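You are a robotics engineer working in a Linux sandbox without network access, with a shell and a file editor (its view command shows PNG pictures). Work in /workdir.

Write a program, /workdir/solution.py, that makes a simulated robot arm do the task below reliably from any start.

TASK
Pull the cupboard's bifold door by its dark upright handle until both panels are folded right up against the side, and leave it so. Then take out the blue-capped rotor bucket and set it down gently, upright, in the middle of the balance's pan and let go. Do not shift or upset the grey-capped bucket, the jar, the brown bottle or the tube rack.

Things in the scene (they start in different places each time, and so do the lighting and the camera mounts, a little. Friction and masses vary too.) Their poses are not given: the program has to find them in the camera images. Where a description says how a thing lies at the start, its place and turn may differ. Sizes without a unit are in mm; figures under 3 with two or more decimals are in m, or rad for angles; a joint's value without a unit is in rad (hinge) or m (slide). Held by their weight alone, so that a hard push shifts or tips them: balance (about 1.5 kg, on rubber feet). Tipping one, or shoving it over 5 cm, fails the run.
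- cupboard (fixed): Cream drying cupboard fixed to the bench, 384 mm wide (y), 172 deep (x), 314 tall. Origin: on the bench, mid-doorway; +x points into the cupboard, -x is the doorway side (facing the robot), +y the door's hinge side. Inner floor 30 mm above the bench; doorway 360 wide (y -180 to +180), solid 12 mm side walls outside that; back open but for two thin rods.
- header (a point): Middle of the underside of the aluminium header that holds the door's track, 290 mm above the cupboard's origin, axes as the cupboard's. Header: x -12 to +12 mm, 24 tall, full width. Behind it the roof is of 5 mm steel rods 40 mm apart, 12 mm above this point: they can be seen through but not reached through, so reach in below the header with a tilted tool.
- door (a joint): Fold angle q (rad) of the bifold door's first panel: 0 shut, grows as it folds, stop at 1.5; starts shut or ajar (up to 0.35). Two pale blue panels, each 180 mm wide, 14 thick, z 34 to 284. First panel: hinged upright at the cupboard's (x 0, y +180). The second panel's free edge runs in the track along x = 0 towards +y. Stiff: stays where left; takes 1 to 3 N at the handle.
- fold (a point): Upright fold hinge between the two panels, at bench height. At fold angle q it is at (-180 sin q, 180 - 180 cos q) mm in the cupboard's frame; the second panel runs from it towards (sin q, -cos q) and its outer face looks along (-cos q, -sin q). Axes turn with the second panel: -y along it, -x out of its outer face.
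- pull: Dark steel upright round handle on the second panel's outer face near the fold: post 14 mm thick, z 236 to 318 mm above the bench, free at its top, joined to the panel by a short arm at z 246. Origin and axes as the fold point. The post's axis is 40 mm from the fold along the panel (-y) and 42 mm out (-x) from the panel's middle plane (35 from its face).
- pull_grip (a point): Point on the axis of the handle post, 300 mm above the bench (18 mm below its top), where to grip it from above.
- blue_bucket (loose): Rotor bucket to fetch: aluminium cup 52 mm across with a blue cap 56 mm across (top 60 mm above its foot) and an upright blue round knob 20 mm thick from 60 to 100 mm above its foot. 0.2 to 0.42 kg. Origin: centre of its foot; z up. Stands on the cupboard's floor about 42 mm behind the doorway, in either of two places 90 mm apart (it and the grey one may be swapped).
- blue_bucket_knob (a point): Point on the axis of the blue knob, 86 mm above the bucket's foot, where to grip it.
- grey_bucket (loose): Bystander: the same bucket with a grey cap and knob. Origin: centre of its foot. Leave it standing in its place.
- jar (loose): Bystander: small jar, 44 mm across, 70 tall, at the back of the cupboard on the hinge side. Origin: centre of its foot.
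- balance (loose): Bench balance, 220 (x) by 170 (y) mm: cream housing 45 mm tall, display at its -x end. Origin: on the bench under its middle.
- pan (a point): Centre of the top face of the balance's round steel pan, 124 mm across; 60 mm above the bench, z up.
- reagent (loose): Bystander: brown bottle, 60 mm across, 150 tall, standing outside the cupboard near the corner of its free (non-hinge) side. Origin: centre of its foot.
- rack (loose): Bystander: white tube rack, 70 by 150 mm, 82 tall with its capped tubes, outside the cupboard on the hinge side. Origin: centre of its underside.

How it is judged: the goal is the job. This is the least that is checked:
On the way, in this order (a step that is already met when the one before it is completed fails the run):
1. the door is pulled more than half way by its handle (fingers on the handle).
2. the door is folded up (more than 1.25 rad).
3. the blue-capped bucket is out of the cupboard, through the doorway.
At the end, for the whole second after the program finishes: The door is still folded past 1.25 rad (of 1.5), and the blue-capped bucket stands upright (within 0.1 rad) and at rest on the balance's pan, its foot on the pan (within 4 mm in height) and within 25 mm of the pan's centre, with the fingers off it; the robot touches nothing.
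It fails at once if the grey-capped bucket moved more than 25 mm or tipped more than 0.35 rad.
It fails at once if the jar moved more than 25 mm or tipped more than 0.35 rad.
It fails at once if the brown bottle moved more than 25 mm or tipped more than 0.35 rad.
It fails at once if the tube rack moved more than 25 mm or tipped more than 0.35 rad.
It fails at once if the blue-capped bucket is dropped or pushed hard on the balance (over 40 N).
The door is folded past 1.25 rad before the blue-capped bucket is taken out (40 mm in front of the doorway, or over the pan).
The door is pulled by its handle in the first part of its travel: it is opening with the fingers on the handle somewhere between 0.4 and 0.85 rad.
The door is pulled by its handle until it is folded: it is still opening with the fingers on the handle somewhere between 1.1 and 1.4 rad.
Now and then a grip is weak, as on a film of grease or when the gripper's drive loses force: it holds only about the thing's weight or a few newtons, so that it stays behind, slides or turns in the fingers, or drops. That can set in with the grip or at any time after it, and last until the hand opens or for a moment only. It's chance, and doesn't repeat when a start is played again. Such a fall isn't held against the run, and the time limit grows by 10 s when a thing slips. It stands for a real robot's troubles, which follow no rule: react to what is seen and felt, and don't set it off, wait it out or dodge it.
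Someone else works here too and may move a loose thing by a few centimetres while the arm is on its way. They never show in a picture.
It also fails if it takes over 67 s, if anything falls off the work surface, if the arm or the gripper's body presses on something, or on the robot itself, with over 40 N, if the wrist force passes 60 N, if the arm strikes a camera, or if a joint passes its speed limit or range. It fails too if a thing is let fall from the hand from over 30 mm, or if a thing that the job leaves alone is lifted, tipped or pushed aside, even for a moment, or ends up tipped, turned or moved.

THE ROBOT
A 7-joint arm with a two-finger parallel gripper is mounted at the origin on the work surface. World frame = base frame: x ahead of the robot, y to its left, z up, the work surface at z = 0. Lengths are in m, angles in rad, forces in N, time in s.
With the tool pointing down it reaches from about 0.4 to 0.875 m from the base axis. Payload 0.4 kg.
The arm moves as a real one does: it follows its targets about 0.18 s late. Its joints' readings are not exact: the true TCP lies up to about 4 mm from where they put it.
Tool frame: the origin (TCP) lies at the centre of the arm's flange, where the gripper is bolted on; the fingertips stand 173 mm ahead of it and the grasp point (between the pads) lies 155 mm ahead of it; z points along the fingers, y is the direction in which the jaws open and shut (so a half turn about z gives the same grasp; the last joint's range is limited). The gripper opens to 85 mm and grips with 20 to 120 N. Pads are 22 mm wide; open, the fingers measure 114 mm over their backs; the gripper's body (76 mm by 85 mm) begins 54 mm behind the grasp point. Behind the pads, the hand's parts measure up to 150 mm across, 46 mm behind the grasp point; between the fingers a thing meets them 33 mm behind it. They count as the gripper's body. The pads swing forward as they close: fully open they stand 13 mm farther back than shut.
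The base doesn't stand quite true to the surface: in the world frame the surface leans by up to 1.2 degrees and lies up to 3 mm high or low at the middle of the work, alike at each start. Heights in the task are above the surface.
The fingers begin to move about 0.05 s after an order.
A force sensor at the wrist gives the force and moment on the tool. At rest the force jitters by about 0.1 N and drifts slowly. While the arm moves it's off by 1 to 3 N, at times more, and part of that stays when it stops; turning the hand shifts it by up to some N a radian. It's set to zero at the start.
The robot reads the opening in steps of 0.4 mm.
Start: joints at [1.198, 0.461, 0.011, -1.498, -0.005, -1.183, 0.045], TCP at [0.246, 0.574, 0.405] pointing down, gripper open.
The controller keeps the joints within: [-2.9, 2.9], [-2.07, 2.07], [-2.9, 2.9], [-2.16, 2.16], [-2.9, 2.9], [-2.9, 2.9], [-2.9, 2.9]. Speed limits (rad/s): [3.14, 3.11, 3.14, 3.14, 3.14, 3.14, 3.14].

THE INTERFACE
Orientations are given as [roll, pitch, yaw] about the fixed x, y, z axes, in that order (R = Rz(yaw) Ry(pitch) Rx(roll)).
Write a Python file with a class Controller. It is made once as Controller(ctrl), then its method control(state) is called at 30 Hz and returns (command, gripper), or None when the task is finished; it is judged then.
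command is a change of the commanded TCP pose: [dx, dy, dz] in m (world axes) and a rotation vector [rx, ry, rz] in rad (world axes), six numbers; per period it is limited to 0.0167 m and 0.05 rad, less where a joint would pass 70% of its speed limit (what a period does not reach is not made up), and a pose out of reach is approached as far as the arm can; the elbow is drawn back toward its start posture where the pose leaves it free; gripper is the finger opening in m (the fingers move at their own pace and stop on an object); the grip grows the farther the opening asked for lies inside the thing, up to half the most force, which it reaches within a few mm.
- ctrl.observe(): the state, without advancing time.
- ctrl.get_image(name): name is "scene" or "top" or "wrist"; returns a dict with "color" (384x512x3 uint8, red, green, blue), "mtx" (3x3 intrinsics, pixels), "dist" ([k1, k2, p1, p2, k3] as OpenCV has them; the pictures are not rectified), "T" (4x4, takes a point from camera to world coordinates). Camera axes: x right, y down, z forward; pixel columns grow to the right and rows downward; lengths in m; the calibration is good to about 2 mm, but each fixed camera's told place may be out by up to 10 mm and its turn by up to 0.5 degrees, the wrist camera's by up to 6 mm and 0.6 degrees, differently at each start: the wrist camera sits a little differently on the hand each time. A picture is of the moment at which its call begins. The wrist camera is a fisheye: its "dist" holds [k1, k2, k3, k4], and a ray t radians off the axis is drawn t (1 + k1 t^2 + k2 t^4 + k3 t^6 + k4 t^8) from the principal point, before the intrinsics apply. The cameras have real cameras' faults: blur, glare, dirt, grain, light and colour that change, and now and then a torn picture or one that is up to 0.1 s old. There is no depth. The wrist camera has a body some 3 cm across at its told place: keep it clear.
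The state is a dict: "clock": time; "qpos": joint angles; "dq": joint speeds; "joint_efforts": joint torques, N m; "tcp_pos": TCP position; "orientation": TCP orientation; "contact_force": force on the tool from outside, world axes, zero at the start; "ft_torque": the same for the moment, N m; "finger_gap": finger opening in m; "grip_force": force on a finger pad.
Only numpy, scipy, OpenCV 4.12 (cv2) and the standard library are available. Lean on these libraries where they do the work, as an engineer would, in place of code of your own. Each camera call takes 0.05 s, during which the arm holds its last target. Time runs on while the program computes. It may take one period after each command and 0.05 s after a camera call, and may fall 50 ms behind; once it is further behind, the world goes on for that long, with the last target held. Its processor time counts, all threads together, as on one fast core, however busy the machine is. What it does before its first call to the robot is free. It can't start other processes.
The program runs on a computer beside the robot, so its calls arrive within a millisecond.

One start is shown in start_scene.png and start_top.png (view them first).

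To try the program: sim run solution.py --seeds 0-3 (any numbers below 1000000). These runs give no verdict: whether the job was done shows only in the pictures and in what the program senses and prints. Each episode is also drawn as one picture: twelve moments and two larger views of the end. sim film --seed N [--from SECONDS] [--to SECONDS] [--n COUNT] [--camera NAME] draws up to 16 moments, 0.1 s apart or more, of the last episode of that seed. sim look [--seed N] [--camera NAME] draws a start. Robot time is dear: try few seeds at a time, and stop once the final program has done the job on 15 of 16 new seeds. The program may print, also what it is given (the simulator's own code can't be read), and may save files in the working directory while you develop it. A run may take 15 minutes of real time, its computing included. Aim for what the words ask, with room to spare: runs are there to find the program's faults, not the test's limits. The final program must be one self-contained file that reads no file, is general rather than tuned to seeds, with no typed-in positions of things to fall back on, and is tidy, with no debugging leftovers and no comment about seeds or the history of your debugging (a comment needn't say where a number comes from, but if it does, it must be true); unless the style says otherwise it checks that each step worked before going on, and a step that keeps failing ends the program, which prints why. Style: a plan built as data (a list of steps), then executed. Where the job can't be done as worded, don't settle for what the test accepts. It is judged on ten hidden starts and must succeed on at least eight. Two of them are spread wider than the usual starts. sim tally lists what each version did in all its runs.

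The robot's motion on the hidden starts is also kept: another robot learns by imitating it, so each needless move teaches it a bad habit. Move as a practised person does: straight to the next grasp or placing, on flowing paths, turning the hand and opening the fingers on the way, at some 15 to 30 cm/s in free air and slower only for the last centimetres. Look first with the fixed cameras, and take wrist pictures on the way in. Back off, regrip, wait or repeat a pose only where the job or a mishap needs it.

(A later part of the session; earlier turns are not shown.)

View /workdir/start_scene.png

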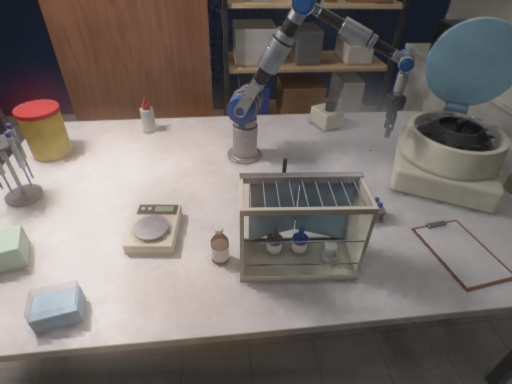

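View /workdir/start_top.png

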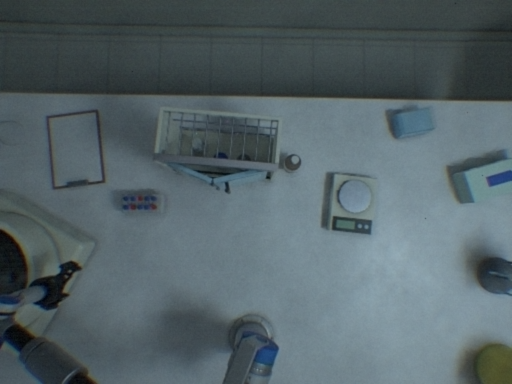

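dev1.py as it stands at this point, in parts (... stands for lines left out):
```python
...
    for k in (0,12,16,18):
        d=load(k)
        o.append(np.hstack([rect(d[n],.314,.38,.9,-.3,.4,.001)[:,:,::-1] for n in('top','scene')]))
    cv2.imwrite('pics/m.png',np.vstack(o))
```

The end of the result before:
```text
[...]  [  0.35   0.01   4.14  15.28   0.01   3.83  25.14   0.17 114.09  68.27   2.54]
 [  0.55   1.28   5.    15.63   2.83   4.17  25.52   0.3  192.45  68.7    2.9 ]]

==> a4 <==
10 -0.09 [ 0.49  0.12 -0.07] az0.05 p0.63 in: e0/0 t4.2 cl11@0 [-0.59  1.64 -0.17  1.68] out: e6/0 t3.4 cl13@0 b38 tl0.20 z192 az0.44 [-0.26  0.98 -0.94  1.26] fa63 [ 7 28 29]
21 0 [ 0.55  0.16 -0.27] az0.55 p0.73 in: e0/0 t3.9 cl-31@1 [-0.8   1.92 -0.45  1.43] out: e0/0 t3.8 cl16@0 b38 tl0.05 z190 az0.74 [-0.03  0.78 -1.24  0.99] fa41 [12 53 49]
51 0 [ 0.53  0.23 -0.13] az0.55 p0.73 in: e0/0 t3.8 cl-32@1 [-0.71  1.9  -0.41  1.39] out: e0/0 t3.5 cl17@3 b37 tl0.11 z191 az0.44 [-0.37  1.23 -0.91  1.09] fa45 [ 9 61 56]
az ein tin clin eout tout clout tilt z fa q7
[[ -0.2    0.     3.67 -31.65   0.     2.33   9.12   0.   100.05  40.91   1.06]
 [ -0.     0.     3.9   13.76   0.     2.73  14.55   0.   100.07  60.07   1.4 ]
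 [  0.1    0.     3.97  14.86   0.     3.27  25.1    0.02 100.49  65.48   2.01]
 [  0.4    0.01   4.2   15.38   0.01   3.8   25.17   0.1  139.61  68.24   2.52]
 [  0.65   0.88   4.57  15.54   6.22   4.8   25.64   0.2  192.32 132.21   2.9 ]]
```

```bash
cd /workdir; cat > solution.py <<'E'
"""Fold the cupboard's door by its handle, then move the blue-capped bucket onto the balance.

The fixed cameras give a first estimate of everything; the wrist camera refines each target on
the way in. The job itself is the list PLAN at the end of the file. Units: m, rad, N, s.
"""
from collections import Counter, deque, namedtuple

import cv2
import numpy as np
from scipy.interpolate import BSpline
from scipy.ndimage import gaussian_filter1d, maximum_filter1d
from scipy.optimize import least_squares
from scipy.spatial.transform import Rotation
from scipy.stats import qmc

cv2.setNumThreads(1)

UP = np.array([0.0, 0.0, 1.0])
PERIOD = 1 / 30
GRASP = 0.155                                # flange to grasp point
WRIST = GRASP + 0.125                        # wrist centre to grasp point
FOLDED = 1.485                               # just short of the door's stop
POST_GRIP, KNOB_GRIP = 0.302, 0.085          # grip heights above the bench and the bucket's foot
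POST, KNOB = 0.014, 0.020                    # thicknesses
POST_OPENING, KNOB_OPENING = 0.042, 0.050
FLOOR, PAN = 0.030, 0.060                    # heights above the bench


class StepFailed(Exception):
    pass


# ---------------------------------------------------------------- geometry
# A hand pose is (x, y, z, yaw, pitch) of the grasp point. At pitch 0 the fingers point down;
# a positive pitch leans the tool with its camera underneath, away from the cupboard's header.

def rot_z(a):
    c, s = np.cos(a), np.sin(a)
    return np.array([[c, -s, 0.0], [s, c, 0.0], [0.0, 0.0, 1.0]])


def rotvec(matrix):
    return Rotation.from_matrix(matrix).as_rotvec()


def tool_axes(pose):
    cy, sy, cp, sp = np.cos(pose[..., 3]), np.sin(pose[..., 3]), np.cos(pose[..., 4]), np.sin(pose[..., 4])
    rows = [[cy * cp, sy, -cy * sp], [sy * cp, -cy, -sy * sp], [-sp, 0 * sp, -cp]]
    return np.moveaxis(np.array(rows), (0, 1), (-2, -1))


def behind(pose, distance):
    """The pose drawn back along its own tool axis."""
    out = np.array(pose, float)
    out[..., :3] -= distance * tool_axes(out)[..., 2]
    return out


def flange(pose):
    return behind(pose, GRASP)[..., :3]


def shifted(pose, offset):
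    return pose + np.r_[offset, 0.0, 0.0]


def fold_point(q):
    return np.array([-0.18 * np.sin(q), 0.18 - 0.18 * np.cos(q), 0.0])


def post_point(q):
    return fold_point(q) + rot_z(q) @ [-0.042, -0.040, 0.0]


class Scene:
    """What is known of the bench. Cupboard and balance are (x, y, z, yaw), the balance's origin
    being under its pan's centre; bucket and bottle are the places of their feet."""

    def __init__(self):
        self.cupboard = self.door = self.balance = self.bucket = self.bottle = None

    def world(self, local):
        return self.cupboard[:3] + local @ rot_z(self.cupboard[3]).T

    def local(self, point):
        return (point[..., :3] - self.cupboard[:3]) @ rot_z(self.cupboard[3])

    def handle_pose(self, q):
        """Jaws nearly along the panel, turned a little towards the hand's next heading."""
        return np.r_[self.world(post_point(q) + POST_GRIP * UP), self.cupboard[3] + q - 0.3, 0.0]

    def ground(self, points):
        """Height of whatever a bucket would stand on at each point."""
        x, y, _ = self.local(points).T
        u, v, _ = ((points - self.balance[:3]) @ rot_z(self.balance[3])).T
        return np.select([(abs(x - 0.074) < 0.086) & (abs(y) < 0.18), np.hypot(u, v) < 0.062,
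                          (abs(u + 0.027) < 0.11) & (abs(v) < 0.085)],
                         [self.cupboard[2] + FLOOR, self.balance[2] + PAN, self.balance[2] + 0.045],
                         self.cupboard[2])

    def obstacles(self):
        """Rows of centre, yaw, half sizes, rounding in plan, and the room to leave."""
        q, yaw, fold = self.door, self.cupboard[3], fold_point(self.door)
        parts = [((0, 0, 0.302), 0, (0.012, 0.192, 0.012), 0, 0.016),               # header
                 ((0.080, 0, 0.307), 0, (0.080, 0.192, 0.007), 0, 0.016),           # roof
                 ((0.074, 0, 0.017), 0, (0.086, 0.192, 0.017), 0, 0.016),           # floor
                 ((0.074, -0.186, 0.157), 0, (0.086, 0.006, 0.157), 0, 0.020),      # walls
                 ((0.074, 0.186, 0.157), 0, (0.086, 0.006, 0.157), 0, 0.020),
                 (fold + rot_z(-q) @ [0, 0.09, 0.159], -q, (0.007, 0.095, 0.125), 0, 0.030),
                 (fold + rot_z(q) @ [0, -0.09, 0.159], q, (0.007, 0.095, 0.125), 0, 0.030),
                 (post_point(q) + 0.277 * UP, 0, (0, 0, 0.041), POST / 2, 0.030)]
        rows = [[*self.world(np.array(c)), yaw + a, *half, r, room] for c, a, half, r, room in parts]
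        pan, turn = self.balance[:3], self.balance[3]
        rows += [[*(pan + rot_z(turn) @ [-0.027, 0, 0.024]), turn, 0.110, 0.085, 0.024, 0, 0.025],
                 [*(pan + PAN / 2 * UP), 0, 0, 0, PAN / 2, 0.062, 0.025],
                 [*(self.bottle + 0.075 * UP), 0, 0, 0, 0.075, 0.030, 0.040],
                 [0, 0, 0.18, 0, 0, 0, 0.18, 0.140, 0.030],                         # robot's base
                 [0, 0, -1, 0, 2, 2, 1, 0, 0.035]]                                  # bench
        return np.array(rows)


# ---------------------------------------------------------------- edge models
# An edge model is an (n, 2, 3) array: points on edges, each with its unit tangent.

def line(a, b, n):
    a, b = np.array(a, float), np.array(b, float)
    out = np.empty((n, 2, 3))
    out[:, 0] = a + (np.arange(n)[:, None] + 0.5) / n * (b - a)
    out[:, 1] = (b - a) / np.linalg.norm(b - a)
    return out


def arc(centre, radius, a0, a1, n):
    a = a0 + (np.arange(n) + 0.5) / n * (a1 - a0)
    c, s, out = np.cos(a), np.sin(a), np.zeros((n, 2, 3))
    out[:, 0, 0], out[:, 0, 1], out[:, 1, 0], out[:, 1, 1] = radius * c, radius * s, -s, c
    out[:, 0] += centre
    return out


def rectangle(x0, x1, y0, y1, z, n):
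    corners = [(x0, y0, z), (x1, y0, z), (x1, y1, z), (x0, y1, z)]
    return np.concatenate([line(corners[i - 1], corners[i], n) for i in range(4)])


def outline(foot, radius, z0, z1, eye, top, side, bottom):
    """Anticlockwise silhouette of an upright cylinder, with so many points on each part."""
    d = eye - foot
    a = np.arctan2(d[1], d[0])
    half = np.arccos(radius / max(np.hypot(d[0], d[1]), 1.01 * radius))
    left, right = (foot + radius * rot_z(b)[:, 0] for b in (a - half, a + half))
    return np.concatenate([arc(foot + z1 * UP, radius, a + half, a + 2 * np.pi - half, top),
                           line(left + z1 * UP, left + z0 * UP, side),
                           arc(foot + z0 * UP, radius, a - half, a + half, bottom),
                           line(right + z0 * UP, right + z1 * UP, side)])


def placed(edges, origin, yaw):
    out = edges @ rot_z(yaw).T
    out[:, 0] += origin
    return out


ROOF = np.concatenate(
    [line((x, -0.18, 0.314), (x, 0.18, 0.314), n) for x, n in ((-0.012, 30), (0.012, 30), (0.148, 20), (0.16, 20))]
    + [line((0.02, y, 0.314), (0.145, y, 0.314), 10) for y in (-0.192, -0.18, 0.18, 0.192)]
    + [line((0.02, y + e, 0.302), (0.11, y + e, 0.302), 4)
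       for y in np.linspace(-0.16, 0.16, 9) for e in (-0.0025, 0.0025)])
PANEL = np.concatenate([line((x, 0.015, 0.284), (x, 0.11, 0.284), 8) for x in (-0.007, 0.007)])
BALANCE = np.concatenate([arc(PAN * UP, 0.062, 0, 2 * np.pi, 80),
                          rectangle(-0.137, 0.083, -0.085, 0.085, 0.045, 14),       # housing
                          rectangle(-0.136, -0.081, -0.075, 0.075, 0.047, 8)])      # display
PADS = np.concatenate(                       # inner outlines of the open fingers, in the tool frame
    [line(a, b, 12) for s in (1, -1)
     for corners in [[(0.010, s * 0.0497, 0.159), (0.010, s * 0.0427, 0.159),
                      (-0.010, s * 0.0427, 0.159), (-0.010, s * 0.0427, 0.137)][::s]]
     for a, b in zip(corners, corners[1:])])


def post_edges(q, eye):
    return outline(post_point(q), POST / 2, 0.262, 0.318, eye, 12, 14, 0)


def panel_edges(q):
    return np.concatenate([placed(PANEL, fold_point(q), -q), placed(PANEL, fold_point(q), q + np.pi)])


def roof_model(x, eye):
    return placed(ROOF, x[:3], x[3])


def door_model(x, eye):
    """x: the cupboard's pose, then the fold angle."""
    local_eye = (eye - x[:3]) @ rot_z(x[3])
    return placed(np.concatenate([ROOF, panel_edges(x[4]), post_edges(x[4], local_eye)]), x[:3], x[3])


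def balance_model(x, eye):
    return placed(BALANCE, x[:3], x[3])


def bucket_model(foot, eye):
    return np.concatenate([outline(foot, 0.028, 0.052, 0.060, eye, 24, 2, 28),
                           outline(foot, KNOB / 2, 0.078, 0.100, eye, 10, 6, 0)])


# ---------------------------------------------------------------- pictures

def edge_field(img):
    """Saturated edge directions: outward normals for one channel, doubled angles for three."""
    gx, gy = cv2.Sobel(img, -1, 1, 0, scale=1 / 8), cv2.Sobel(img, -1, 0, 1, scale=1 / 8)
    if img.ndim == 2:
        norm = -np.sqrt(gx * gx + gy * gy + 0.04 ** 2)
        return cv2.merge([gx / norm, gy / norm])
    xx, yy, xy = (cv2.transform(a, np.ones((1, 3))) for a in (gx * gx, gy * gy, gx * gy))
    norm = xx + yy + 3 * 0.015 ** 2
    return cv2.merge([(xx - yy) / norm, 2 * xy / norm])


def doubled(n):
    return np.c_[n[:, 0] ** 2 - n[:, 1] ** 2, 2 * n[:, 0] * n[:, 1]]


def lookup(img, uv, border=cv2.BORDER_CONSTANT):
    return cv2.remap(img, np.asarray(uv, np.float32), None, cv2.INTER_LINEAR, borderMode=border)


class Picture:
    def __init__(self, raw, shift=0.0):
        rgb = raw["color"].astype(np.float32)
        white = np.percentile(rgb[::8, ::8].reshape(-1, 3), 75, axis=0) + 5
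        self.channels = {"any": cv2.GaussianBlur(cv2.transform(rgb, np.diag(1 / white)), (0, 0), 0.7)}
        self.fields = {}
        self.size = np.array(rgb.shape[1::-1])
        self.K, self.dist = np.asarray(raw["mtx"]), np.ravel(raw["dist"])
        self.R, self.eye = raw["T"][:3, :3], raw["T"][:3, 3] + shift

    def project(self, points):
        p = (points - self.eye) @ self.R
        x, y, z = p[..., 0], p[..., 1], p[..., 2]
        if len(self.dist) == 4:
            r = np.hypot(x, y) + 1e-9
            t = np.arctan2(r, z)
            f = t * np.polyval([*self.dist[::-1], 1.0], t * t) / r
            u, v = x * f, y * f
        else:
            k1, k2, p1, p2, k3 = self.dist
            x, y = x / z, y / z
            r = x * x + y * y
            f = np.polyval([k3, k2, k1, 1.0], r)
            u = x * f + 2 * p1 * x * y + p2 * (r + 2 * x * x)
            v = y * f + 2 * p2 * x * y + p1 * (r + 2 * y * y)
        return np.stack([u * self.K[0, 0] + self.K[0, 2], v * self.K[1, 1] + self.K[1, 2]], -1)

    def trace(self, edges):
        """Pixels of an edge model and their outward normals."""
        uv, ahead = self.project(np.array([edges[:, 0], edges[:, 0] + 1e-4 * edges[:, 1]]))
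        t = ahead - uv
        return uv, t[:, ::-1] * [-1, 1] / (np.linalg.norm(t, axis=1, keepdims=True) + 1e-12)

    def channel(self, kind):
        """The picture freed of exposure and tint: all colours ("any"), or one quality."""
        if kind not in self.channels:
            r, g, b = cv2.split(self.channels["any"])
            self.channels[kind] = {"dark": lambda: -(r + g + b) / 3,
                                   "blue": lambda: 1.5 * (b - cv2.max(r, g)) / (r + g + b + 0.3),
                                   "brown": lambda: 4 * (r - cv2.max(g, b)) / (r + g + b + 0.3)}[kind]()
        return self.channels[kind]

    def field(self, kind, blur):
        if kind not in self.fields:
            self.fields[kind] = edge_field(self.channel(kind))
        return cv2.GaussianBlur(self.fields[kind], (0, 0), blur)


TRIALS = 2 * qmc.Halton(5, seed=0).random(1500) - 1


def fit(pic, model, kind, x0, reach, sd):
    """Fit model(x, eye) to the picture's edges, searching x0 +- reach, under the prior sd.

    Returns the parameters and the share of the model's points in view that lie on an edge."""
    x0, reach, sd = (np.array(a, float) for a in (x0, reach, sd))
    x = x0.copy()
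    for share, count in ((1.0, 1500), (0.3, 500), (0.1, 250)):
        uv, n = pic.trace(model(x, pic.eye))
        if share > 0.1:
            moved = np.array([model(x + d, pic.eye)[:, 0] for d in 1e-4 * np.eye(len(x))])
            J = (pic.project(moved) - uv) / 1e-4
        view = ((uv > -20) & (uv < pic.size + 20)).all(1)
        if view.sum() < 20:
            return x0, 0.0
        trials = TRIALS[:count, :len(x)] * reach * share
        shifts = (trials @ J[:, view].reshape(len(x), -1)).reshape(count, -1, 2)
        blur = np.clip(4 * np.median(np.abs(shifts[:20])) / count ** 0.4, 0.5, 4.0)
        seen = lookup(pic.field(kind, blur), uv[view] + shifts)
        x = x + trials[np.argmax(seen.reshape(count, -1) @ (doubled(n) if kind == "any" else n)[view].ravel())]
    for span in (3.5, 2.5, 2.0):
        uv, n = pic.trace(model(x, pic.eye))
        s = np.arange(-span - 1, span + 1.1, 0.5)
        across = lookup(pic.channel(kind), uv[:, None] + s[:, None] * n[:, None], cv2.BORDER_REPLICATE)
        drop = across[:, :-2] - across[:, 2:]
        drop = np.sqrt((drop ** 2).mean(2)) if kind == "any" else drop
        k = np.argmax(drop[:, 1:-1], 1) + 1
        a, b, c = (drop[np.arange(len(k)), k + d] for d in (-1, 0, 1))
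        view = ((uv > 3) & (uv < pic.size - 4)).all(1)
        found = view & (b >= np.maximum(a, c)) & (b > 0.015)
        miss = s[k + 1] + 0.25 * np.clip((c - a) / (2 * b - a - c + 1e-9), -1, 1)
        A, step = np.einsum("kij,ij->ik", J, n), np.zeros(len(x))
        for _ in range(3):
            w = found * b ** 2 / (b ** 2 + 0.04 ** 2) / (1 + ((miss - A @ step) / 1.5) ** 2) ** 2
            step = np.linalg.solve(A.T * w @ A + np.diag(sd ** -2.0), A.T @ (w * miss) + (x0 - x) / sd ** 2)
        x = x + step
    return x, np.sum(found & (np.abs(miss - A @ step) < 1.5)) / max(view.sum(), 40)


def search(top, side, edges, box, yaws, cell=0.005):
    """Best (x, y, z, yaw) of a flat edge model within a box of the bench, and its score."""
    grid = np.meshgrid(np.arange(*box[0], cell), np.arange(*box[1], cell), edges[:, 0, 2].mean())
    plane = np.stack(grid, -1)[:, :, 0]
    fields = [edge_field(lookup(p.channel("any"), p.project(plane), cv2.BORDER_REPLICATE)) for p in (top, side)]
    best = (-np.inf, None)
    for yaw in yaws:
        turned = placed(edges, 0, yaw)
        along = turned[:, 0, :2] + cell * np.array([-1, 0, 1])[:, None, None] * turned[:, 1, :2]
        cells = np.round(along / cell).astype(int)
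        low = cells.min((0, 1))
        cells -= low
        template = np.zeros((*(cells.max((0, 1))[::-1] + 1), 2), np.float32)
        np.add.at(template, (cells[..., 1], cells[..., 0]), -doubled(turned[:, 1]) / (3 * len(edges)))
        above, aside = (cv2.matchTemplate(f, template, cv2.TM_CCORR) for f in fields)
        _, score, _, at = cv2.minMaxLoc(above + cv2.dilate(aside, np.ones((9, 13), np.uint8)))
        if score > best[0]:
            best = (score, np.r_[plane[0, 0, :2] + cell * (at - low), 0.0, yaw])
    return best[1], best[0]


def find_colour(pictures, kind, shape, feet):
    """The candidate foot at which the shape's points show most of the colour, and how much."""
    score = np.mean([np.clip(lookup(p.channel(kind), p.project(feet[:, None] + shape)), 0, 0.4).mean(1)
                     for p in pictures], 0)
    return feet[np.argmax(score)], score.max()


def find_door(pictures, cupboard, angles, blur):
    """The fold angle at which handle and panels fit the pictures best."""
    score = np.zeros(len(angles))
    for pic in pictures:
        dark, edge = pic.field("dark", blur), pic.field("any", blur)
        eye = (pic.eye - cupboard[:3]) @ rot_z(cupboard[3])
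        for i, q in enumerate(angles):
            uv, n = pic.trace(placed(post_edges(q, eye), cupboard[:3], cupboard[3]))
            score[i] += np.mean(lookup(dark, uv[None]) * n)
            uv, n = pic.trace(placed(panel_edges(q), cupboard[:3], cupboard[3]))
            score[i] += 0.3 * np.mean(lookup(edge, uv[None]) * doubled(n))
    return angles[np.argmax(score)]


def patch(centre, half_x, half_y):
    """A grid of candidate places around a centre."""
    x, y = np.meshgrid(np.arange(-half_x, half_x, 0.004), np.arange(-half_y, half_y, 0.004))
    return centre + np.c_[x.ravel(), y.ravel(), np.zeros(x.size)]


CAP_POINTS = np.vstack([arc(0.06 * UP, 0.02, 0, 2 * np.pi, 12)[:, 0], line(0.06 * UP, 0.1 * UP, 5)[:, 0]])
BOTTLE_POINTS = np.vstack([arc(z * UP, r, 0, 2 * np.pi, 12)[:, 0] for r, z in ((0.022, 0.108), (0.026, 0.092))])


# ---------------------------------------------------------------- the arm

LINKS = {0: (0, 0.0761, 0.2726), 2: (0, -0.0598, 0.4756), 4: (0, -0.0415, 0.4453), 6: (0, 0, 0.1252)}
JOINT_RANGE = np.array([2.9, 2.07, 2.9, 2.16, 2.9, 2.9, 2.9])
SHOULDER = LINKS[0][2] * UP


def kinematics(joints):
    """Flange position, tool axes and Jacobian."""
    frame, point, origins, axes = np.eye(3), np.zeros(3), [], []
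    for i, sign in enumerate((1, 1, 1, -1, 1, -1, 1)):
        c, s = np.cos(joints[i]), sign * np.sin(joints[i])
        origins.append(point)
        axes.append(sign * frame[:, 1 if i % 2 else 2])
        frame = frame @ ([[c, 0, s], [0, 1, 0], [-s, 0, c]] if i % 2 else [[c, -s, 0], [s, c, 0], [0, 0, 1]])
        if i in LINKS:
            point = point + frame @ LINKS[i]
    return point, frame * [-1, -1, 1], np.vstack([np.cross(axes, point - np.array(origins)).T, np.transpose(axes)])


def joint_travel(joints, poses):
    """Largest joint step between consecutive poses, for a least-motion solver within the ranges."""
    travel = []
    for target, target_axes in zip(flange(poses[1:]), tool_axes(poses[1:])):
        point, axes, J = kinematics(joints)
        error = np.r_[target - point, cv2.Rodrigues(target_axes @ axes.T)[0].ravel()]
        free, step = np.ones(7, bool), np.zeros(7)
        while free.any():
            A = J[:, free]
            step[free] = A.T @ np.linalg.solve(A @ A.T + 1e-4 * np.eye(6), error - J[:, ~free] @ step[~free])
            over = free & (np.abs(joints + step) > JOINT_RANGE)
            if not over.any():
                break
            step[over] = (np.clip(joints + step, -JOINT_RANGE, JOINT_RANGE) - joints)[over]
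            free &= ~over
        joints = joints + step
        travel.append(np.abs(step).max())
    return np.array(travel)


# ---------------------------------------------------------------- path planning

# Balls (x, y, z, radius) that cover fingers, body, wrist and camera, in tool axes from the grasp point.
HAND = np.array([[0, s * y, z, r] for s in (-1, 1)
                 for y, z, r in ((0.028, 0.004, 0.013), (0.040, -0.040, 0.019), (0.050, -0.078, 0.019))]
                + [[0, 0, z, 0.041] for z in (-0.085, -0.120, -0.150)]
                + [[0, 0, -0.195, 0.036], [0, 0, -WRIST, 0.070], [0.076, -0.015, -0.125, 0.026]])
# Balls that cover the bucket, from its foot.
BUCKET = np.array([[0.016 * x, 0.016 * y, 0.012, 0.012] for x, y in ((1, 0), (0, 1), (-1, 0), (0, -1))]
                  + [[0, 0, 0.040, 0.030]])
FIXED, FREE, YAW, ANGLES = [0] * 5, [1] * 5, [0, 0, 0, 1, 0], [0, 0, 0, 1, 1]


def clearance(poses, obstacles, balls=HAND):
    """Gaps between the balls and the obstacles, indexed (pose, ball, obstacle)."""
    def corner(a, b):
        return np.sqrt(np.maximum(a, 0) ** 2 + np.maximum(b, 0) ** 2) + np.minimum(np.maximum(a, b), 0)

    centres = poses[:, None, :3] + balls[:, :3] @ tool_axes(poses).transpose(0, 2, 1)
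    ox, oy, oz, yaw, hx, hy, hz, rounding, _ = obstacles.T
    x, y, z = (centres[..., i, None] - o for i, o in enumerate((ox, oy, oz)))
    c, s = np.cos(yaw), np.sin(yaw)
    plan = corner(np.abs(c * x + s * y) - hx, np.abs(c * y - s * x) - hy) - rounding
    return corner(plan, np.abs(z) - hz) - balls[:, 3:]


def strain(poses):
    """Two measures of an awkward arm: the wrist nearer the shoulder than the elbow folds to, and
    the tool leaning to the arm's right, where the last joint runs out of range."""
    wrist = behind(poses, WRIST)[:, :3] - SHOULDER
    lean = np.sin(poses[:, 4]) * np.sin(poses[:, 3] + np.pi - np.arctan2(wrist[:, 1], wrist[:, 0]))
    return np.maximum(np.c_[0.385 - np.linalg.norm(wrist, axis=1), 0.13 * (0.05 - lean)], 0)


def spline_basis(controls, samples):
    degree = min(3, controls - 1)
    knots = np.r_[[0] * degree, np.linspace(0, 1, controls - degree + 1), [1] * degree]
    return BSpline.design_matrix(np.linspace(0, 1, samples), knots, degree).toarray()


def curve(points):
    return spline_basis(len(points), 161) @ np.array(points)


def between(a, b, n):
    return list(np.linspace(a, b, n + 2)[1:-1])


def optimise(points, free, obstacles, balls=HAND, keep=(0, 0, 0, 0, 0)):
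    """A spline whose free control values are moved to keep it short, smooth, clear and in reach.

    `keep` weighs, for each coordinate, how much it should stay as given."""
    points, free = np.array(points), np.array(free, bool)
    basis = spline_basis(len(points), 30)
    first = basis @ points
    ends = clearance(first[[0, -1]], obstacles, balls)
    away = np.linalg.norm(first[:, None, :3] - first[[0, -1], :3], axis=2)
    room = np.minimum(obstacles[:, -1], (ends + 0.4 * away[..., None, None]).min(1))
    eye = np.eye(len(points))
    shape = np.kron(np.vstack([np.diff(eye, 1, 0), np.diff(eye, 2, 0)]), np.diag([1, 1, 1.3, 0.1, 0.15]))
    stay = np.kron(eye, np.diag(keep))

    def filled(x):
        out = points.copy()
        out[free] = x
        return out

    def trouble(poses):
        poses = poses.reshape(-1, 5)
        short = np.maximum(room - clearance(poses, obstacles, balls).reshape(-1, *room.shape), 0).max(2)
        return np.dstack([12 * short, 4 * strain(poses).reshape(len(short), -1, 2)])

    def residuals(x):
        p = filled(x)
        return np.r_[shape @ p.ravel(), stay @ (p - points).ravel(), trouble(basis @ p).ravel()]

    def jacobian(x):
        t = trouble(basis @ filled(x) + 1e-4 * np.eye(6, 5, -1)[:, None])
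        d = np.einsum("dsk,sc->skcd", (t[1:] - t[0]) / 1e-4, basis).reshape(-1, points.size)
        return np.vstack([shape, stay, d])[:, free.ravel()]

    scale = np.broadcast_to([0.03, 0.03, 0.03, 0.3, 0.2], points.shape)[free]
    best = filled(least_squares(residuals, points[free], jacobian, x_scale=scale, max_nfev=25, ftol=2e-3).x)
    if (clearance(basis @ best, obstacles, balls) < np.minimum(room - 0.012, 0)).any():
        raise StepFailed("found no clear path")
    return curve(best)


def path_to_handle(scene, start):
    goal = scene.handle_pose(scene.door)
    over = [shifted(goal, h * UP) for h in (0.105, 0.06)]
    return optimise([start, *between(start, over[0], 2), *over, goal],
                    [FIXED, FREE, FREE, FIXED, FIXED, FIXED], scene.obstacles())


def knob_pose(scene, yaw):
    """The least tilted grip near the given yaw that leaves room to go in and to lift."""
    turn, pitch = (a.ravel() for a in np.meshgrid(np.arange(-0.5, 0.51, 0.05), np.arange(0.55, 1.0, 0.025)))
    poses = np.c_[np.tile(scene.bucket + KNOB_GRIP * UP, (len(turn), 1)), yaw + turn, pitch]
    cost = (0.012 * turn) ** 2 + (0.03 * (pitch - 0.5)) ** 2 + ((0.5 * strain(poses)) ** 2).sum(1)
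    obstacles = scene.obstacles()
    for back in (0.0, 0.03):
        gaps = clearance(behind(shifted(poses, 0.008 * UP), back), obstacles)
        cost += 4 * (np.maximum(np.minimum(obstacles[:, -1], 0.02) - gaps, 0).max(1) ** 2).sum(1)
    return poses[np.argmin(cost)]


def path_to_knob(scene, lead, goal):
    """On from the fixed first control points, round in front of the header and in along the tool."""
    way_in = [behind(goal, 0.09), behind(goal, 0.04)]
    middle = between(lead[-1], way_in[0], 3)
    for p in middle:
        p[:3] -= max(scene.local(p)[0] + 0.09, 0) * rot_z(scene.cupboard[3])[:, 0]
    return optimise([*lead, *middle, *way_in, goal], [FIXED] * len(lead) + [FREE] * 4 + [ANGLES, FIXED],
                    scene.obstacles())


def path_to_pan(scene, start, hang):
    """Lift, draw straight out of the doorway, pass in front of the bottle and end just over the pan."""
    out = -rot_z(scene.cupboard[3])[:, 0]
    depth, across, _ = scene.local(start)
    points, free = [start, shifted(start, 0.016 * UP)], [FIXED, FIXED]
    if depth > -0.04 and abs(across) < 0.19:
        points += [shifted(start, max(depth + x, 0) * out + z * UP) for x, z in ((0.005, 0.034), (0.05, 0.05))]
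        free += [ANGLES, [0, 0, 1, 1, 1]]
    goal = np.r_[scene.balance[:3] + (PAN + hang + 0.006) * UP, start[3:]]
    middle = between(points[-1], shifted(goal, 0.04 * UP), 3)
    for p in middle:
        if np.linalg.norm(p[:2] - scene.bottle[:2]) < 0.15:
            p[:3] += max(0.10 - (p[:3] - scene.bottle) @ out, 0) * out
    points += [*middle, shifted(goal, 0.035 * UP), shifted(goal, 0.018 * UP), goal]
    load = np.c_[(BUCKET[:, :3] - hang * UP) @ tool_axes(start), BUCKET[:, 3]]
    return optimise(points, free + [FREE] * 3 + [YAW] * 3, scene.obstacles(), np.vstack([HAND, load]),
                    keep=(0, 0, 0.6, 0, 0.38))


class Path:
    """Poses paced for the hand and the joints: brisk in the middle, slow for the last centimetres."""

    def __init__(self, poses, joints, top=0.28, last=0.03, speed=0.0):
        self.poses, self.top, self.last, self.speed, self.at = np.array(poses), top, last, speed, 0.0
        moved = np.maximum(*(np.linalg.norm(np.diff(p, axis=0), axis=1) for p in (poses[:, :3], flange(poses))))
        turned = np.linalg.norm(np.diff(poses[:, 3:], axis=0), axis=1)
        swing = np.repeat(joint_travel(joints, poses[::2]) / 2, 2)
        swing = gaussian_filter1d(maximum_filter1d(swing, 9), 2)
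        self.length = np.r_[0, np.cumsum(np.max([moved, 0.2 * turned, 0.17 * swing], 0) + 1e-9)]
        self.periods = np.r_[0, np.cumsum(np.max([moved / 0.015, turned / 0.047, swing / 0.066], 0) + 1e-9)]

    @property
    def left(self):
        return self.length[-1] - self.at

    def pose_at(self, at):
        return np.array([np.interp(at, self.length, c) for c in self.poses.T])

    def advance(self, dt):
        self.speed = min(self.top, self.speed + 0.8 * dt, self.last + 2.2 * self.left)
        most = np.interp(np.interp(self.at, self.length, self.periods) + 1, self.periods, self.length)
        self.at = min(self.at + self.speed * dt, most)
        return self.pose_at(self.at)

    def aim(self, point):
        """Bend the rest of the path to end at the point, keeping its last stretch's direction."""
        offset = point - self.poses[-1, :3]
        if self.left > 0.5 * np.linalg.norm(offset):
            u = np.clip((self.length - self.at) / (0.7 * self.left), 0, 1)
            self.poses[:, :3] += (u * u * (3 - 2 * u))[:, None] * offset


# ---------------------------------------------------------------- the robot

class Robot:
    """Sends poses as changes, keeps the senses at hand, and makes up for lost motion."""

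    def __init__(self, ctrl):
        self.ctrl = ctrl
        self.state = self.pose = self.axes = self.opening = None
        self.sent = deque(maxlen=20)
        self.forces = deque(maxlen=15)
        self.eye_shift = {"top": np.zeros(3), "scene": np.zeros(3), "wrist": np.zeros(3)}
        self.mount = None
        self.last_look = -np.inf

    def sense(self, state):
        self.state = state
        self.axes = Rotation.from_euler("xyz", state["orientation"]).as_matrix()
        self.forces.append(np.array(state["contact_force"]))
        if self.pose is None:
            self.pose = np.r_[self.grasp_point, state["orientation"][2], 0.0]
            self.opening = self.gap
            self.sent.append(np.r_[state["clock"], self.pose])

    @property
    def grasp_point(self):
        return self.state["tcp_pos"] + GRASP * self.axes[:, 2]

    @property
    def gap(self):
        return self.state["finger_gap"]

    def clock(self):
        return self.ctrl.observe()["clock"]

    def holds(self, thickness):
        return abs(self.gap - thickness) < 0.004 and self.state["grip_force"] > 1

    def look(self, name):
        shift = self.eye_shift[name]
        pic = Picture(self.ctrl.get_image(name), self.axes @ shift if name == "wrist" else shift)
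        self.last_look = self.clock()
        return pic

    def look_due(self):
        return self.state["clock"] - self.last_look > 1.5 * PERIOD

    def in_view(self, point, distance):
        """Whether the wrist camera has the point in its picture, no farther than the distance."""
        axes, place = self.mount
        x, y, z = ((point - self.state["tcp_pos"]) @ self.axes - place) @ axes
        return abs(x) < 0.7 * z and abs(y) < 0.5 * z and np.hypot(np.hypot(x, y), z) < distance

    def drift(self):
        """Position and turn by which the hand is off its delayed commands, beyond the usual."""
        sent = np.array(self.sent)
        past = np.array([np.interp(self.state["clock"] - np.array([0.14, 0.21, 0.28]), sent[:, 0], c)
                         for c in sent[:, 1:].T]).T
        expected, pace = past.mean(0), np.abs(past[0] - past[2]) / 0.14
        errors = flange(expected) - self.state["tcp_pos"], rotvec(tool_axes(expected) @ self.axes.T)
        slack = 0.0015 + 0.04 * (np.linalg.norm(pace[:3]) + GRASP * pace[4]), 0.008 + 0.05 * pace[3:].sum()
        return np.concatenate([e * max(1 - s / (np.linalg.norm(e) + 1e-9), 0) for e, s in zip(errors, slack)])

    def command(self, pose, correct=True):
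        change = np.r_[flange(pose) - flange(self.pose), rotvec(tool_axes(pose) @ tool_axes(self.pose).T)]
        if correct:
            change += 0.07 * self.drift()
        self.pose = np.array(pose)
        self.sent.append(np.r_[self.clock(), pose])
        return change, self.opening

    def elapsed(self):
        return float(np.clip(self.clock() - self.sent[-1][0], PERIOD, 2.5 * PERIOD))

    def path(self, poses, **pace):
        return Path(poses, np.array(self.state["qpos"]), **pace)

    def step_along(self, path):
        return self.command(path.advance(self.elapsed()))

    def follow(self, poses, **pace):
        path = self.path(poses, **pace)
        while path.left > 0:
            yield self.step_along(path)

    def give_way(self, rest, allowed):
        """A small move along whatever force, beyond the allowed, has arisen since `rest`."""
        force = self.forces[-1] - rest
        size = np.linalg.norm(force) + 1e-9
        return force / size * min(4e-5 * max(size - allowed, 0), 0.001)

    def grip(self, thickness):
        """Close on a thing, letting the hand centre itself on it."""
        rest, deadline = np.median(list(self.forces)[-3:], 0), self.clock() + 0.8
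        self.opening = thickness - 0.008
        while self.state["clock"] < deadline and not (self.holds(thickness) and self.state["grip_force"] > 30):
            yield self.command(shifted(self.pose, self.give_way(rest, 6)), correct=False)
        if not self.holds(thickness):
            raise StepFailed(f"the fingers closed to {1000 * self.gap:.0f} mm, not to {1000 * thickness:.0f} mm")

    def release(self, opening):
        """Open, returning as soon as the pads are clear."""
        self.opening, deadline = opening, self.clock() + 0.8
        while self.gap < opening - 0.018:
            if self.state["clock"] > deadline:
                raise StepFailed("the fingers do not open")
            yield self.command(self.pose, correct=False)


class Track:
    """The median of the last three sightings, which rides out a stale or torn picture."""

    def __init__(self):
        self.seen = []

    def add(self, x):
        self.seen.append(x)
        return np.median(self.seen[-3:], 0) if len(self.seen) > 2 else x


# ---------------------------------------------------------------- the job

class Job:
    """The steps. Each is a generator of commands that raises StepFailed if its check fails."""

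    def __init__(self, robot):
        self.robot, self.scene = robot, Scene()
        self.hang = KNOB_GRIP

    def fixed_pictures(self):
        return [self.robot.look(name) for name in ("top", "scene")]

    def trust(self, cupboard):
        """Adopt a better cupboard pose, and correct the fixed cameras and their findings with it."""
        scene, offset = self.scene, cupboard[:3] - self.scene.cupboard[:3]
        for name in ("top", "scene"):
            self.robot.eye_shift[name] += offset
        scene.cupboard, scene.bucket, scene.bottle = cupboard, scene.bucket + offset, scene.bottle + offset
        scene.balance = scene.balance + np.r_[offset, 0]

    def locate_bottle(self, pictures):
        feet = self.scene.world(patch([-0.02, -0.27, 0], 0.10, 0.07))
        foot, amount = find_colour(pictures, "brown", BOTTLE_POINTS, feet)
        if amount > 0.03:
            self.scene.bottle = foot

    def survey(self):
        robot, scene = self.robot, self.scene
        yield robot.command(robot.pose)
        robot.eye_shift = {name: np.zeros(3) for name in robot.eye_shift}
        pictures, wrist = self.fixed_pictures(), robot.look("wrist")

        def pads(shift, eye):
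            edges = PADS @ robot.axes.T
            edges[:, 0] += robot.state["tcp_pos"] - robot.axes @ shift
            return edges

        robot.mount = robot.axes.T @ wrist.R, (wrist.eye - robot.state["tcp_pos"]) @ robot.axes
        robot.eye_shift["wrist"], quality = fit(wrist, pads, "dark", [0] * 3, [0.01] * 3, [0.004] * 3)
        if quality < 0.6:
            raise StepFailed("the wrist camera does not show the fingers clearly")

        guess, score = search(*pictures, ROOF, ((0.3, 1.0), (-0.45, 0.6)), np.arange(-0.55, 0.56, 0.05))
        fits = [fit(p, roof_model, "any", guess, [r, r, 0, 0.04], [0.02, 0.02, 1e-4, 0.05])
                for p, r in zip(pictures, (0.012, 0.03))]
        if score < 0.7 or min(quality for _, quality in fits) < 0.4:
            raise StepFailed("the cupboard is not to be seen")
        scene.cupboard = 0.65 * fits[0][0] + 0.35 * fits[1][0]
        for name, pic, (pose, _) in zip(("top", "scene"), pictures, fits):
            robot.eye_shift[name] = scene.cupboard[:3] - pose[:3]
            pic.eye += robot.eye_shift[name]
        scene.door = find_door(pictures, scene.cupboard, np.arange(0, 0.5, 0.02), 0.6)

        guess, score = search(*pictures, BALANCE, ((0.1, 0.9), (-0.8, 0.05)), np.arange(-0.8, 0.81, 0.1))
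        scene.balance, quality = fit(pictures[0], balance_model, "any", guess, [0.01, 0.01, 0, 0.08],
                                     [0.02, 0.02, 1e-4, 0.1])
        if score < 0.7 or quality < 0.4:
            raise StepFailed("the balance is not to be seen")
        scene.bucket, amount = find_colour(pictures[1:], "blue", CAP_POINTS,
                                           scene.world(patch([0.05, 0, FLOOR], 0.045, 0.155)))
        if amount < 0.05:
            raise StepFailed("the blue-capped bucket is not to be seen")
        self.locate_bottle(pictures)
        if scene.bottle is None:
            raise StepFailed("the brown bottle is not to be seen")

    def grip_handle(self):
        robot, scene = self.robot, self.scene
        path, track = robot.path(path_to_handle(scene, robot.pose)), Track()
        while path.left > 0:
            if path.left < 0.25:
                robot.opening = POST_OPENING
            if robot.look_due() and path.left > 0.008 and robot.in_view(path.poses[-1, :3], 0.3):
                x, quality = fit(robot.look("wrist"), door_model, "any", np.r_[scene.cupboard, scene.door],
                                 [0.017, 0.017, 0.005, 0.02, 0.06], [0.01, 0.01, 0.004, 0.02, 0.1])
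                if quality > 0.35:
                    x = track.add(x)
                    self.trust(x[:4])
                    scene.door = x[4]
                    path.aim(scene.handle_pose(scene.door)[:3])
            if path.left < 0.04 and not track.seen:
                raise StepFailed("the wrist camera does not show the handle")
            yield robot.step_along(path)
        yield from robot.grip(POST)

    def fold_door(self):
        robot, scene = self.robot, self.scene
        angles = np.linspace(scene.door, FOLDED, 41)
        poses = np.array([scene.handle_pose(q) for q in angles])
        path = robot.path(poses + robot.pose - poses[0], top=0.17, last=0.025)
        rest, yielded = np.zeros(3), np.zeros(3)
        while path.left > 0 or np.linalg.norm(robot.grasp_point - robot.pose[:3]) > 0.003:
            if not robot.holds(POST):
                raise StepFailed("the handle slipped out of the fingers")
            yielded += robot.give_way(rest, 9)
            yield robot.command(shifted(path.advance(robot.elapsed()), yielded), correct=False)
        scene.door = FOLDED

    def leave_handle(self):
        robot, scene = self.robot, self.scene
        robot.opening = POST_OPENING
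        yield robot.command(robot.pose, correct=False)
        x, quality = fit(robot.look("wrist"), door_model, "any", np.r_[scene.cupboard, scene.door],
                         [0.005, 0.005, 0.002, 0.01, 0.15], [0.004, 0.004, 0.003, 0.01, 0.2])
        yield from robot.release(POST_OPENING)

    def grip_knob(self):
        robot, scene = self.robot, self.scene
        goal = knob_pose(scene, scene.cupboard[3] - np.pi)
        path = robot.path(path_to_knob(scene, [robot.pose, shifted(robot.pose, 0.05 * UP)], goal))
        track, floor = Track(), scene.bucket[2]
        while path.left > 0:
            if path.at > 0.1:
                robot.opening = KNOB_OPENING
            if robot.look_due() and 0.008 < path.left < 0.3 and robot.in_view(scene.bucket + 0.07 * UP, 0.35):
                x, quality = fit(robot.look("wrist"), bucket_model, "blue", np.r_[scene.bucket[:2], floor],
                                 [0.045, 0.045, 0.004], [0.03, 0.03, 0.002])
                if quality > 0.45:
                    scene.bucket = track.add(x)
                    path.aim(scene.bucket + KNOB_GRIP * UP)
            if path.left < 0.03 and not track.seen:
                raise StepFailed("the wrist camera does not show the bucket")
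            yield robot.step_along(path)
        yield from robot.grip(KNOB)

    def carry(self):
        robot, scene = self.robot, self.scene
        path, track = robot.path(path_to_pan(scene, robot.pose, self.hang), top=0.24, last=0.015), Track()
        while path.left > 0:
            if not robot.holds(KNOB):
                raise StepFailed("the bucket slipped out of the fingers")
            if robot.look_due() and path.left > 0.008:
                pic = robot.look("wrist")
                if robot.in_view(scene.balance[:3] + PAN * UP, 0.33):
                    x, quality = fit(pic, balance_model, "any", scene.balance,
                                     [0.045, 0.045, 0.004, 0.08], [0.03, 0.03, 0.004, 0.1])
                    if quality > 0.35:
                        scene.balance = track.add(x)
                        path.aim(scene.balance[:3] + (PAN + self.hang + 0.006) * UP)
            yield robot.step_along(path)

    def set_down(self):
        robot = self.robot
        lowest = robot.pose[2] - 0.02
        while robot.forces[-1][2] - np.median(robot.forces, 0)[2] < 3:
            if robot.pose[2] < lowest:
                raise StepFailed("the bucket met nothing")
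            yield robot.command(shifted(robot.pose, -0.012 * PERIOD * UP), correct=False)
        yield robot.command(np.r_[robot.pose[:2], robot.grasp_point[2], robot.pose[3:]], correct=False)

    def let_go(self):
        robot = self.robot
        yield from robot.release(KNOB_OPENING)
        yield from robot.follow(curve([robot.pose, behind(robot.pose, 0.07)]), last=0.06)
        for _ in range(5):
            yield robot.command(robot.pose)
        robot.look("wrist")
        self.fixed_pictures()


Step = namedtuple("Step", "name action")
PLAN = [
    Step("survey the bench", Job.survey),
    Step("grip the handle", Job.grip_handle),
    Step("fold the door", Job.fold_door),
    Step("leave the handle", Job.leave_handle),
    Step("grip the knob", Job.grip_knob),
    Step("carry the bucket", Job.carry),
    Step("set it down", Job.set_down),
    Step("let go", Job.let_go),
]


class Controller:
    def __init__(self, ctrl):
        self.robot = Robot(ctrl)
        self.job = Job(self.robot)
        self.commands = self.execute()

    def control(self, state):
        self.robot.sense(state)
        return next(self.commands, None)

    def execute(self):
        for step in PLAN:
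            try:
                yield from step.action(self.job)
            except StepFailed as reason:
                print(f"Stopped: could not {step.name}: {reason}")
                return
E
cat > t5.py <<'E'
import solution as S,pickle,numpy as np,cv2,time,glob,sys
from t1 import draw
np.set_printoptions(precision=3,suppress=True,linewidth=190)
class C:
    def __init__(s,d): s.d=d
    def observe(s): return s.d['st']
    def get_image(s,n): return s.d[n]
L=[]
for n in('fit','search','find_colour'):
    def w(f):
        def g(*a,**k): r=f(*a,**k);L.append(r[1]);return r
        return g
    setattr(S,n,w(getattr(S,n)))
O=[]
for f in sorted(glob.glob(sys.argv[1] if len(sys.argv)>1 else 'data/s*.pkl')):
    d=pickle.load(open(f,'rb'));r=S.Robot(C(d));r.sense(d['st']);j=S.Job(r);L.clear();t=time.time()
    try: list(j.survey())
    except S.StepFailed as e: print(f,e,np.array(L));continue
    s=j.scene;print(f[5:-4],'%.2f'%(time.time()-t),np.array(L).round(2),s.cupboard[[0,1,3]],'q%.2f'%s.door,s.local(s.bucket)[:2],s.local(s.bottle)[:2],r.eye_shift['wrist'])
    row=[]
    for n in('top','scene'):
        p=S.Picture(d[n],r.eye_shift[n])
        E=np.concatenate([S.placed(S.post_edges(s.door,s.local(p.eye)),s.cupboard[:3],s.cupboard[3])[::3],S.bucket_model(s.bucket,p.eye)[::4],S.outline(s.bottle,.03,0,.1,p.eye,8,4,6),S.balance_model(s.balance,0)[:80:4]])
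        I=draw(p,E,2);u,v=(p.project(s.world(np.array([0,-.17,.17])))*2).astype(int);row.append(I[v-110:v+110,u-170:u+170])
    O.append(np.hstack(row))
while len(O)%3:O.append(O[0]*0)
cv2.imwrite('pics/m.png',np.vstack([np.hstack(O[i:i+3]) for i in range(0,len(O),3)]))
E
python3 t5.py
```

View /workdir/pics/m.png

```text
s0 0.36 [0.96 1.42 0.78 0.74 1.52 0.93 0.17 0.09] [ 0.532  0.103 -0.189] q0.30 [ 0.037 -0.079] [ 0.044 -0.244] [ 0.004 -0.001  0.002]
s1 0.34 [1.   1.45 0.68 0.98 1.49 0.88 0.12 0.09] [0.64  0.188 0.182] q0.10 [0.045 0.013] [ 0.028 -0.236] [0.004 0.004 0.001]
s10 0.27 [1.   1.48 0.81 0.82 1.49 0.8  0.19 0.06] [ 0.561 -0.044 -0.142] q0.18 [ 0.037 -0.075] [ 0.004 -0.232] [ 0.005  0.004 -0.003]
s11 0.27 [1.   1.49 0.83 0.81 1.38 0.78 0.17 0.09] [ 0.477  0.16  -0.185] q0.06 [ 0.049 -0.079] [ 0.036 -0.244] [ 0.006 -0.001 -0.001]
s12 0.28 [1.   1.53 0.83 0.79 1.59 0.95 0.2  0.08] [ 0.662  0.001 -0.133] q0.12 [0.045 0.013] [ 0.072 -0.232] [-0.001  0.001  0.004]
s13 0.28 [0.9  1.42 0.81 0.84 1.55 0.92 0.2  0.14] [ 0.537  0.168 -0.096] q0.04 [ 0.049 -0.075] [ 0.076 -0.244] [ 0.001 -0.003  0.003]
s14 0.29 [1.   1.2  0.81 0.81 1.37 0.77 0.25 0.11] [0.596 0.122 0.153] q0.16 [0.045 0.017] [ 0.04  -0.248] [ 0.004 -0.001  0.001]
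s15 0.28 [1.   1.27 0.83 0.75 1.49 0.86 0.18 0.05] [ 0.527  0.042 -0.176] q0.20 [ 0.029 -0.071] [ 0.02  -0.228] [0.    0.006 0.004]
s16 0.28 [1.   1.29 0.84 0.73 1.58 0.97 0.13 0.08] [ 0.513  0.106 -0.058] q0.24 [0.045 0.013] [ 0.028 -0.248] [0.004 0.001 0.004]
s17 0.28 [0.99 1.26 0.78 0.74 1.47 0.82 0.16 0.09] [ 0.648 -0.022 -0.051] q0.08 [0.041 0.013] [ 0.036 -0.248] [-0.002  0.002  0.004]
s18 0.28 [1.   1.46 0.83 0.78 1.5  0.85 0.14 0.09] [ 0.586  0.184 -0.167] q0.32 [0.045 0.013] [ 0.052 -0.256] [ 0.005 -0.     0.004]
s19 0.28 [1.   1.47 0.82 0.74 1.54 0.95 0.18 0.09] [ 0.527  0.193 -0.167] q0.12 [0.049 0.017] [ 0.052 -0.248] [0.003 0.004 0.   ]
s20 0.28 [1.   1.51 0.85 0.85 1.5  0.87 0.2  0.09] [0.541 0.088 0.01 ] q0.14 [0.037 0.017] [ 0.036 -0.256] [0.001 0.    0.002]
s21 0.35 [1.   1.26 0.78 0.75 1.55 0.83 0.13 0.11] [ 0.608  0.013 -0.164] q0.24 [ 0.045 -0.075] [ 0.016 -0.256] [-0.001  0.     0.002]
s22 0.27 [0.99 1.33 0.71 0.65 1.49 0.84 0.21 0.14] [0.507 0.088 0.058] q0.16 [0.045 0.013] [-0.02  -0.244] [ 0.003 -0.    -0.002]
s23 0.27 [1.   1.39 0.83 0.58 1.48 0.76 0.23 0.07] [ 0.562 -0.001 -0.156] q0.24 [0.049 0.017] [ 0.028 -0.232] [ 0.002 -0.     0.005]
s24 0.32 [0.99 1.58 0.88 0.78 1.56 0.89 0.19 0.14] [0.551 0.159 0.003] q0.20 [ 0.045 -0.075] [ 0.048 -0.248] [-0.003  0.005 -0.002]
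s25 0.29 [1.   1.37 0.89 0.79 1.52 0.85 0.17 0.05] [ 0.626  0.081 -0.049] q0.00 [ 0.041 -0.071] [ 0.044 -0.244] [0.004 0.004 0.001]
```

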